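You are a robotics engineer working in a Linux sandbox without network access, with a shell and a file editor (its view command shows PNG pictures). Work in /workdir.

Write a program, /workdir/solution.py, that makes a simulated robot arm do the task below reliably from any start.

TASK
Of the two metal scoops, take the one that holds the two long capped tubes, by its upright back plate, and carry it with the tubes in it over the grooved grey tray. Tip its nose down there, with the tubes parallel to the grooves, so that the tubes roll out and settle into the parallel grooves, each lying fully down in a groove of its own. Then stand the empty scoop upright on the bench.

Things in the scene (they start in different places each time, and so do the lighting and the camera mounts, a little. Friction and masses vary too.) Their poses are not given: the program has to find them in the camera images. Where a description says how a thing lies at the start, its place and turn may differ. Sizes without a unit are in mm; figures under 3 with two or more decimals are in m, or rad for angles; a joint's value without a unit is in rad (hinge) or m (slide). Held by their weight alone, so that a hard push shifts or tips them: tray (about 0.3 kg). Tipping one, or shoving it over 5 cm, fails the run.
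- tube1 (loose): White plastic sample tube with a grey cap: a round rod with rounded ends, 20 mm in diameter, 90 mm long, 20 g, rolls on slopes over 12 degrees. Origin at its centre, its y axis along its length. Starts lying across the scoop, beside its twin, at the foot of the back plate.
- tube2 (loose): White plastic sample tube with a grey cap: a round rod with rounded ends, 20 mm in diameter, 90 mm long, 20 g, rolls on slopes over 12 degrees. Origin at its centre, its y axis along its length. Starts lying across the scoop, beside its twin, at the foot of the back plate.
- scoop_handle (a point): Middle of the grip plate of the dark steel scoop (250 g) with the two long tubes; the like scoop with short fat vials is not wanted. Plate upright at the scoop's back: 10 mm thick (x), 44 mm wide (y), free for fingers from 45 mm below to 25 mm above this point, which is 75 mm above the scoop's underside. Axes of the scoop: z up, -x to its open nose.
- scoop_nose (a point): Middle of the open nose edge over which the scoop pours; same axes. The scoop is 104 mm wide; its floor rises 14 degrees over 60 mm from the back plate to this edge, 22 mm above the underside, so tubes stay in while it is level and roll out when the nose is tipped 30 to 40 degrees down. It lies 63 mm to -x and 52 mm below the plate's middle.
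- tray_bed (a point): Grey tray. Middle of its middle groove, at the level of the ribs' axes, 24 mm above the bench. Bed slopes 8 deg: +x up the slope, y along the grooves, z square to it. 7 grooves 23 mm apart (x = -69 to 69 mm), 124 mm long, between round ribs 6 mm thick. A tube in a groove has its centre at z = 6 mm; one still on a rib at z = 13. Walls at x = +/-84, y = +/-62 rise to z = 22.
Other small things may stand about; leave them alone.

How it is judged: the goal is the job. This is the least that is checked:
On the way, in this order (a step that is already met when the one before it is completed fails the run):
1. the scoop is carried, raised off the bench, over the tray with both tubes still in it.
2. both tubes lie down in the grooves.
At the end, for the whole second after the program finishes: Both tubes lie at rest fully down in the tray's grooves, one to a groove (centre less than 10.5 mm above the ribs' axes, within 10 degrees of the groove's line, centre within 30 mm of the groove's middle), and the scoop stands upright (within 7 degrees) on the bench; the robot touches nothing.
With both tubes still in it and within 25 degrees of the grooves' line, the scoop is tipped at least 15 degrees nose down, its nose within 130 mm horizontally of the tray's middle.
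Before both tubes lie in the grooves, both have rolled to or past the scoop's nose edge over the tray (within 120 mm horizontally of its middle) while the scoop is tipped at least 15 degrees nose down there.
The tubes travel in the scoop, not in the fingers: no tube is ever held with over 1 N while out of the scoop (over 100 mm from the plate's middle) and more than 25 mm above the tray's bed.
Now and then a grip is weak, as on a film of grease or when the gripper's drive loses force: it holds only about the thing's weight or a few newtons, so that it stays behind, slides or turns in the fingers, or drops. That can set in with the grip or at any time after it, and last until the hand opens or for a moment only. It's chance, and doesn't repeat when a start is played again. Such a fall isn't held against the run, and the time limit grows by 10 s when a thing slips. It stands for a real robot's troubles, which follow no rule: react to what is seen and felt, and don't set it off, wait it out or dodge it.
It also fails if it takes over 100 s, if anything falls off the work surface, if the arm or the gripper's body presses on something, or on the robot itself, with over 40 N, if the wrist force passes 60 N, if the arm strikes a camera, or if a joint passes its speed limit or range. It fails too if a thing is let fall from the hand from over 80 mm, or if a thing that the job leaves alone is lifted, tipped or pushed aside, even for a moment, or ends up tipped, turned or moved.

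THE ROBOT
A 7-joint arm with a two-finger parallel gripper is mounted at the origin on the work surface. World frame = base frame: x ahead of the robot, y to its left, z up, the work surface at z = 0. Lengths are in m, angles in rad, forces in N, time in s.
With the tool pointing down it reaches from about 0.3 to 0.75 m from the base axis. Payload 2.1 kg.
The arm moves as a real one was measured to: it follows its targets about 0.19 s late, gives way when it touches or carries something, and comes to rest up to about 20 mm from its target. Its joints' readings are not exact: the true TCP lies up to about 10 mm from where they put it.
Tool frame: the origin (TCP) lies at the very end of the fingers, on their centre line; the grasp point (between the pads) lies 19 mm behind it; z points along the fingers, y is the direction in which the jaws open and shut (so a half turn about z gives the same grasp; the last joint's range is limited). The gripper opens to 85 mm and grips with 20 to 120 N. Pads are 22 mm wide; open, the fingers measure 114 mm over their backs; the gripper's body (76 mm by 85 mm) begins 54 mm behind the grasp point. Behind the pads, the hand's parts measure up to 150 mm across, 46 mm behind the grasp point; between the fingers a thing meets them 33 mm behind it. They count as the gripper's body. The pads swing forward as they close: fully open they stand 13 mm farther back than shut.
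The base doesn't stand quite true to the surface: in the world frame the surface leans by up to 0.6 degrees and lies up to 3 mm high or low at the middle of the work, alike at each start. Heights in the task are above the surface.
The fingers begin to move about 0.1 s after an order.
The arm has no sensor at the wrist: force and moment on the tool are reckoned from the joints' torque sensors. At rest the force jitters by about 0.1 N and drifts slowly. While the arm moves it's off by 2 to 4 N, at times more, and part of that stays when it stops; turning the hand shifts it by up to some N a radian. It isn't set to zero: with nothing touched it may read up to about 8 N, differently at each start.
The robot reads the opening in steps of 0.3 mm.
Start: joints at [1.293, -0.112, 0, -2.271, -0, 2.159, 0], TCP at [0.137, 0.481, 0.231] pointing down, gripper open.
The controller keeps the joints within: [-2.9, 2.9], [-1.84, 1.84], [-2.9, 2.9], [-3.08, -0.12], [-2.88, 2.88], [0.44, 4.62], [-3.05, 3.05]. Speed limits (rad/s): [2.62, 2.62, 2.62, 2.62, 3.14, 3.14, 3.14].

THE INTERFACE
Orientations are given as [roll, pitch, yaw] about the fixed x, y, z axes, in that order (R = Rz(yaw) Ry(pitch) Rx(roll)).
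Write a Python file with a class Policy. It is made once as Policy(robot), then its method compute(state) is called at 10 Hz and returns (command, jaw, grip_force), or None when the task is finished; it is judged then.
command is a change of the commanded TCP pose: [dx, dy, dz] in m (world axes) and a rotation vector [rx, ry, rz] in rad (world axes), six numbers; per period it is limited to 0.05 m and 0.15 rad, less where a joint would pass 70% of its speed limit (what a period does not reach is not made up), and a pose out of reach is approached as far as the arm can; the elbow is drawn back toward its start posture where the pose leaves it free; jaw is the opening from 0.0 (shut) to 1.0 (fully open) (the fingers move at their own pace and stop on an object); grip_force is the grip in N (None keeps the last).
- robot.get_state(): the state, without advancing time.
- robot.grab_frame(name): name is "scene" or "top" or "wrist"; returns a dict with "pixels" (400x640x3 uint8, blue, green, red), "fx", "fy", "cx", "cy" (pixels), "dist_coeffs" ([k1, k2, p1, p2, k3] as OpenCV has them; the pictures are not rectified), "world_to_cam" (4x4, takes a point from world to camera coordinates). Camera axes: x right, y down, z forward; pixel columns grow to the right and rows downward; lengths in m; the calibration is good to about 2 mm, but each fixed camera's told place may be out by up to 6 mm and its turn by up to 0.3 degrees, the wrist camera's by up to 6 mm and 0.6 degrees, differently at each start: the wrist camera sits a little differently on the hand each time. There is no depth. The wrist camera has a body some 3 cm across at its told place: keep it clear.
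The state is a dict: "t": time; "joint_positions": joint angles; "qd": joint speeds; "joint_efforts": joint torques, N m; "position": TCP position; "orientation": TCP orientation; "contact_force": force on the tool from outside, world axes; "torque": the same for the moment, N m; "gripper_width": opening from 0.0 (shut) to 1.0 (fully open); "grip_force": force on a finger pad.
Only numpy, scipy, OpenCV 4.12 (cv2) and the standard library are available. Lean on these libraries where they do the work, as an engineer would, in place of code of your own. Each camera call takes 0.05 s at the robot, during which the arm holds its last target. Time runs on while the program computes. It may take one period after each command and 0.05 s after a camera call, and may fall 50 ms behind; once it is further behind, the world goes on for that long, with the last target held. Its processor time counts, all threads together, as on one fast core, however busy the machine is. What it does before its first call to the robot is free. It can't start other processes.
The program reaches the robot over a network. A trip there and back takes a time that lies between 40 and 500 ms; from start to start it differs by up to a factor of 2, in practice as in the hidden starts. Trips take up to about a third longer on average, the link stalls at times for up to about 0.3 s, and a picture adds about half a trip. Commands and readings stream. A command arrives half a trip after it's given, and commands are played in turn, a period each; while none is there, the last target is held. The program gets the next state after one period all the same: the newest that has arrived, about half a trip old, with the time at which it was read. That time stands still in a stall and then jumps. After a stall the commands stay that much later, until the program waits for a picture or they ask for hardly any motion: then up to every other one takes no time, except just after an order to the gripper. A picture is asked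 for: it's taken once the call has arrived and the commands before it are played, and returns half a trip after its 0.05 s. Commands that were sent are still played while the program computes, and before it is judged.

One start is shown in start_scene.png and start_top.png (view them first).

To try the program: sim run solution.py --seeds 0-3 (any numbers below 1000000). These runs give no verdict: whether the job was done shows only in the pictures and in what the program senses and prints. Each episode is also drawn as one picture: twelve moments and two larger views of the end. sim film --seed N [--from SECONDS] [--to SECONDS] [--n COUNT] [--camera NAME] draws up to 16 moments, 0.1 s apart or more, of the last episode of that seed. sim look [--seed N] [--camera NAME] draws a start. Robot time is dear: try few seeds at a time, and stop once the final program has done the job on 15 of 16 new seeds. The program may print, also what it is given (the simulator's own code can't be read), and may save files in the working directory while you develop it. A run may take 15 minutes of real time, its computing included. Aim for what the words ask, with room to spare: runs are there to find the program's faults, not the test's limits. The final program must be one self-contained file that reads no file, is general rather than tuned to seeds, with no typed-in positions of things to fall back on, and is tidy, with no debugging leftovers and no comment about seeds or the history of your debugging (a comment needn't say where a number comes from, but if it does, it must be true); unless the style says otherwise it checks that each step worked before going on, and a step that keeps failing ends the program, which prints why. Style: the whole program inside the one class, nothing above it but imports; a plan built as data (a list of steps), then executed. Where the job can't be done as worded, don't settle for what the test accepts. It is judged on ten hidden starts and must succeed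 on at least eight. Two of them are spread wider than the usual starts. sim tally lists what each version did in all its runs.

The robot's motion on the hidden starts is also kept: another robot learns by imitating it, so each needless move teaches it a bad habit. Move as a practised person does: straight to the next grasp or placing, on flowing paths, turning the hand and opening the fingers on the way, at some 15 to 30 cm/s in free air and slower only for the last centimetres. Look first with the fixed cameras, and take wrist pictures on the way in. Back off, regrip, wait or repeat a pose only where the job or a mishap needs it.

View /workdir/start_scene.png

View /workdir/start_top.png

```bash
cd /workdir; ls -la; sim --help; sim run --help; sim look --help; sim film --help; nproc; python3 -c "import matplotlib; print(matplotlib.__version__)"
```

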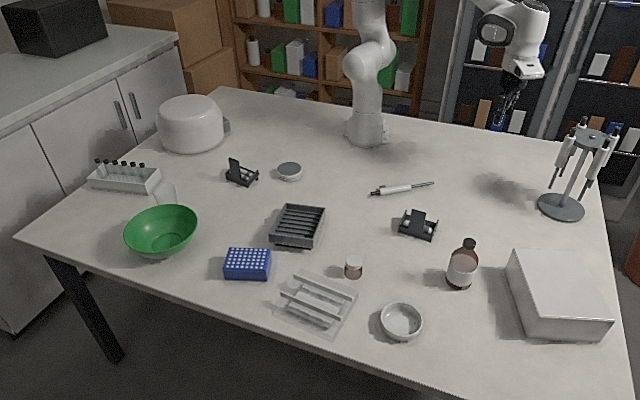

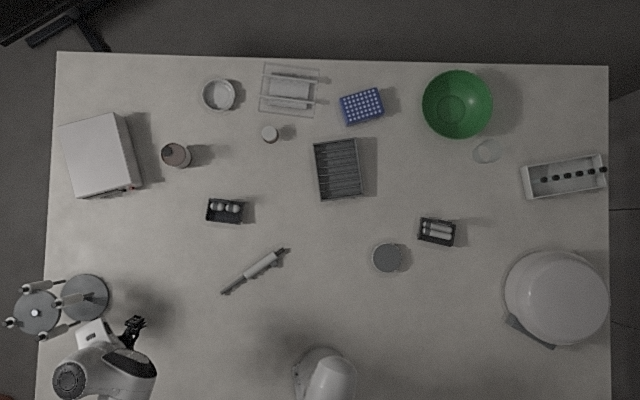

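```text
total 756
drwxr-xr-x  3 agent agent   4096 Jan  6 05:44 .
drwxr-xr-x 23 root  root    4096 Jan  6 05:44 ..
drwxr-xr-x  2 agent agent   4096 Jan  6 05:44 pics
-rw-r--r--  1 agent agent 408664 Jan  1  1970 start_scene.png
-rw-r--r--  1 agent agent 348513 Jan  1  1970 start_top.png
usage: sim [-h] {run,look,film,tally} ...

positional arguments:
  {run,look,film,tally}

options:
  -h, --help            show this help message and exit
usage: sim run [-h] [--seeds SEEDS] [--film] program

positional arguments:
  program

options:
  -h, --help     show this help message and exit
  --seeds SEEDS
  --film
usage: sim look [-h] [--seed SEED] [--camera CAMERA]

options:
  -h, --help       show this help message and exit
  --seed SEED
  --camera CAMERA
usage: sim film [-h] [--seed SEED] [--from START] [--to STOP] [--n N]
                [--camera CAMERA]

options:
  -h, --help       show this help message and exit
  --seed SEED
  --from START
  --to STOP
  --n N
  --camera CAMERA
4
Traceback (most recent call last):
  File "<string>", line 1, in <module>
    import matplotlib; print(matplotlib.__version__)
    ^^^^^^^^^^^^^^^^^
ModuleNotFoundError: No module named 'matplotlib'
```

```bash
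cd /workdir; mkdir -p d; cat > probe.py <<'E'
import numpy as np, pickle, time, os
class Policy:
    def __init__(s, robot):
        s.r=robot
    def compute(s, st):
        print(st)
        out={'st':st}
        for n in ('scene','top','wrist'):
            f=s.r.grab_frame(n); out[n]=f
            print(n,{k:v for k,v in f.items() if k!='pixels'}, s.r.get_state()['t'])
        i=0
        while os.path.exists(f'd/p{i}.pkl'): i+=1
        pickle.dump(out,open(f'd/p{i}.pkl','wb'))
        return None
E
time sim run probe.py --seeds 0; ls d pics; time sim look --seed 1; python3 -V; python3 -c "import scipy,cv2;print(scipy.__version__,cv2.__version__)"
```

```text
seed 0: ran (2.88 s)
  peaks (forces smoothed over 0.04 s; joint_speed as a share of its limit): {'wrist_N': 0.03, 'joint_speed': 0.0}
  printed:
    {'t': 0.0, 'joint_positions': array([ 1.29298810e+00, -1.06699249e-01,  2.31896473e-05, -2.27061697e+00,
           -1.14035740e-07,  2.15918670e+00,  2.28298551e-05]), 'qd': array([-6.96885105e-04,  6.67043202e-05, -2.30912004e-04, -9.09941789e-05,
            5.23228582e-04,  4.43292046e-04,  7.85065223e-05]), 'joint_efforts': array([  0.42372995, -28.66083455,   0.32417381,  23.40655016,
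             0.8730112 ,   2.24625556,  -0.0707149 ]), 'position': array([0.13699735, 0.48042532, 0.22894715]), 'orientation': array([3.14158998, 0.00473102, 1.29298838]), 'contact_force': array([ 1.45005321,  1.24324261, -1.98395368]), 'torque': array([ 0.1619399 , -0.33559106, -0.09318406]), 'grip_force': 0.0, 'gripper_width': 1.0016861826697891}
    scene {'fx': 419.83133863111703, 'fy': 419.83133863111703, 'cx': 317.91943078339443, 'cy': 203.26831080204707, 'dist_coeffs': array([-0.01291088,  0.        ,  0.        ,  0.        ,  0.        ]), 'world_to_cam': array([[-0.39495844,  0.91852716,  0.0177675 ,  0.19049466],
           [ 0.57265866,  0.26126886, -0.7770461 , -0.24097913],
           [-0.71838004, -0.2967262 , -0.62919288,  1.73422596],
           [ 0.        ,  0.        ,  0.        ,  1.        ]])} 0.35
    top {'fx': 511.7073657756897, 'fy': 511.7073657756897, 'cx': 322.16504240576336, 'cy': 193.34231309705524, 'dist_coeffs': array([0.04386577, 0.        , 0.        , 0.        , 0.        ]), 'world_to_cam': array([[-0.00736542, -0.99994   , -0.00810811,  0.00367403],
           [-0.99748934,  0.007918  , -0.0703727 ,  0.54149181],
           [ 0.07043268,  0.00756943, -0.99748782,  1.5221179 ],
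           [ 0.        ,  0.        ,  0.        ,  1.        ]])} 0.925
    wrist {'fx': 423.94603513637765, 'fy': 423.94603513637765, 'cx': 315.33253958872547, 'cy': 197.52652564956293, 'dist_coeffs': array([-0.05440438,  0.        ,  0.        ,  0.        ,  0.        ]), 'world_to_cam': array([[-9.61159069e-01,  2.75994375e-01,  5.90142336e-04,
             5.41099550e-03],
           [ 2.66636381e-01,  9.28013222e-01,  2.60185511e-01,
            -5.14731749e-01],
           [ 7.12620778e-02,  2.50237017e-01, -9.65558466e-01,
             2.46395799e-01],
           [ 0.00000000e+00,  0.00000000e+00,  0.00000000e+00,
             1.00000000e+00]])} 1.4167
1 run
d:
p0.pkl

pics:
picture: /workdir/pics/look_1.png
Python 3.13.15
1.16.1 4.12.0

real	0m11.490s
user	0m0.027s
sys	0m0.008s

real	0m5.518s
user	0m0.033s
sys	0m0.004s
```

```bash
cd /workdir; sim run probe.py --seeds 1-7 | grep -E "seed|  \]\]\)|\]\]\)}"; cat > v.py <<'E'
import pickle,cv2,numpy as np
from scipy.spatial.transform import Rotation as Ro
np.set_printoptions(precision=4,suppress=True)
ims=[]
for i in range(8):
    d=pickle.load(open(f'd/p{i}.pkl','rb'))
    ims.append(d['top']['pixels'])
    st=d['st'];T=np.eye(4);T[:3,:3]=Ro.from_euler('xyz',st['orientation']).as_matrix();T[:3,3]=st['position']
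    C=np.linalg.inv(T)@np.linalg.inv(d['wrist']['world_to_cam'])
    if i<2:print(C)
    print(C[:3,3],np.linalg.inv(d['top']['world_to_cam'])[:3,3],np.linalg.inv(d['scene']['world_to_cam'])[:3,3],d['top']['fx'],d['wrist']['fx'])
cv2.imwrite('a.png',np.vstack([np.hstack(ims[i:i+2]) for i in range(0,8,2)]))
cv2.imwrite('b.png',np.vstack([np.hstack([pickle.load(open(f'd/p{j}.pkl','rb'))['scene' if j<7 else 'wrist']['pixels'] for j in (i,i+1)]) for i in range(0,8,2)]))
E
python3 v.py
```

View /workdir/a.png

View /workdir/b.png

```text
seed 1: ran (2.55 s)
           [ 0.        ,  0.        ,  0.        ,  1.        ]])} 0.2833
           [ 0.        ,  0.        ,  0.        ,  1.        ]])} 0.7
             1.00000000e+00]])} 1.1417
seed 2: ran (2.59 s)
           [ 0.        ,  0.        ,  0.        ,  1.        ]])} 0.3
           [ 0.        ,  0.        ,  0.        ,  1.        ]])} 0.7333
             1.00000000e+00]])} 1.1667
seed 3: ran (2.74 s)
           [ 0.        ,  0.        ,  0.        ,  1.        ]])} 0.325
           [ 0.        ,  0.        ,  0.        ,  1.        ]])} 0.7917
             1.00000000e+00]])} 1.3083
seed 4: ran (3.03 s)
           [ 0.        ,  0.        ,  0.        ,  1.        ]])} 0.4417
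           [ 0.        ,  0.        ,  0.        ,  1.        ]])} 0.975
             1.00000000e+00]])} 1.5417
seed 5: ran (2.85 s)
           [ 0.        ,  0.        ,  0.        ,  1.        ]])} 0.45
           [ 0.        ,  0.        ,  0.        ,  1.        ]])} 0.925
             1.00000000e+00]])} 1.4
seed 6: ran (3.04 s)
           [ 0.        ,  0.        ,  0.        ,  1.        ]])} 0.4
           [ 0.        ,  0.        ,  0.        ,  1.        ]])} 0.95
             1.00000000e+00]])} 1.575
seed 7: ran (3.34 s)
           [ 0.        ,  0.        ,  0.        ,  1.        ]])} 0.4667
           [ 0.        ,  0.        ,  0.        ,  1.        ]])} 1.15
             1.00000000e+00]])} 1.7917
[[ 0.0018  0.9643  0.2648 -0.0674]
 [-1.      0.0019 -0.0001  0.0064]
 [-0.0006 -0.2648  0.9643 -0.1426]
 [ 0.      0.      0.      1.    ]]
[-0.0674  0.0064 -0.1426] [ 0.433  -0.0121  1.5564] [1.4591 0.4026 0.9005] 511.7073657756897 423.94603513637765
[[ 0.0018  0.9643  0.2647 -0.0674]
 [-1.      0.0019 -0.0001  0.0064]
 [-0.0006 -0.2647  0.9643 -0.1426]
 [ 0.      0.      0.      1.    ]]
[-0.0674  0.0064 -0.1426] [ 0.4155 -0.0018  1.5776] [1.4617 0.3815 0.8619] 511.7073657756897 423.94603513637765
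[-0.0674  0.0064 -0.1426] [0.427  0.0151 1.5831] [1.4783 0.4089 0.8863] 511.7073657756897 423.94603513637765
[-0.0674  0.0064 -0.1426] [ 0.44   -0.0017  1.5838] [1.4776 0.3934 0.8874] 511.7073657756897 423.94603513637765
[-0.0674  0.0064 -0.1426] [ 0.4166 -0.0149  1.5809] [1.4751 0.4185 0.8873] 511.7073657756897 423.94603513637765
[-0.0674  0.0064 -0.1426] [ 0.4526 -0.0159  1.5709] [1.4607 0.3968 0.893 ] 511.7073657756897 423.94603513637765
[-0.0674  0.0064 -0.1426] [0.4254 0.0102 1.5688] [1.4654 0.3905 0.8863] 511.7073657756897 423.94603513637765
[-0.0674  0.0064 -0.1426] [ 0.4123 -0.011   1.5616] [1.4532 0.3858 0.8614] 511.7073657756897 423.94603513637765
```

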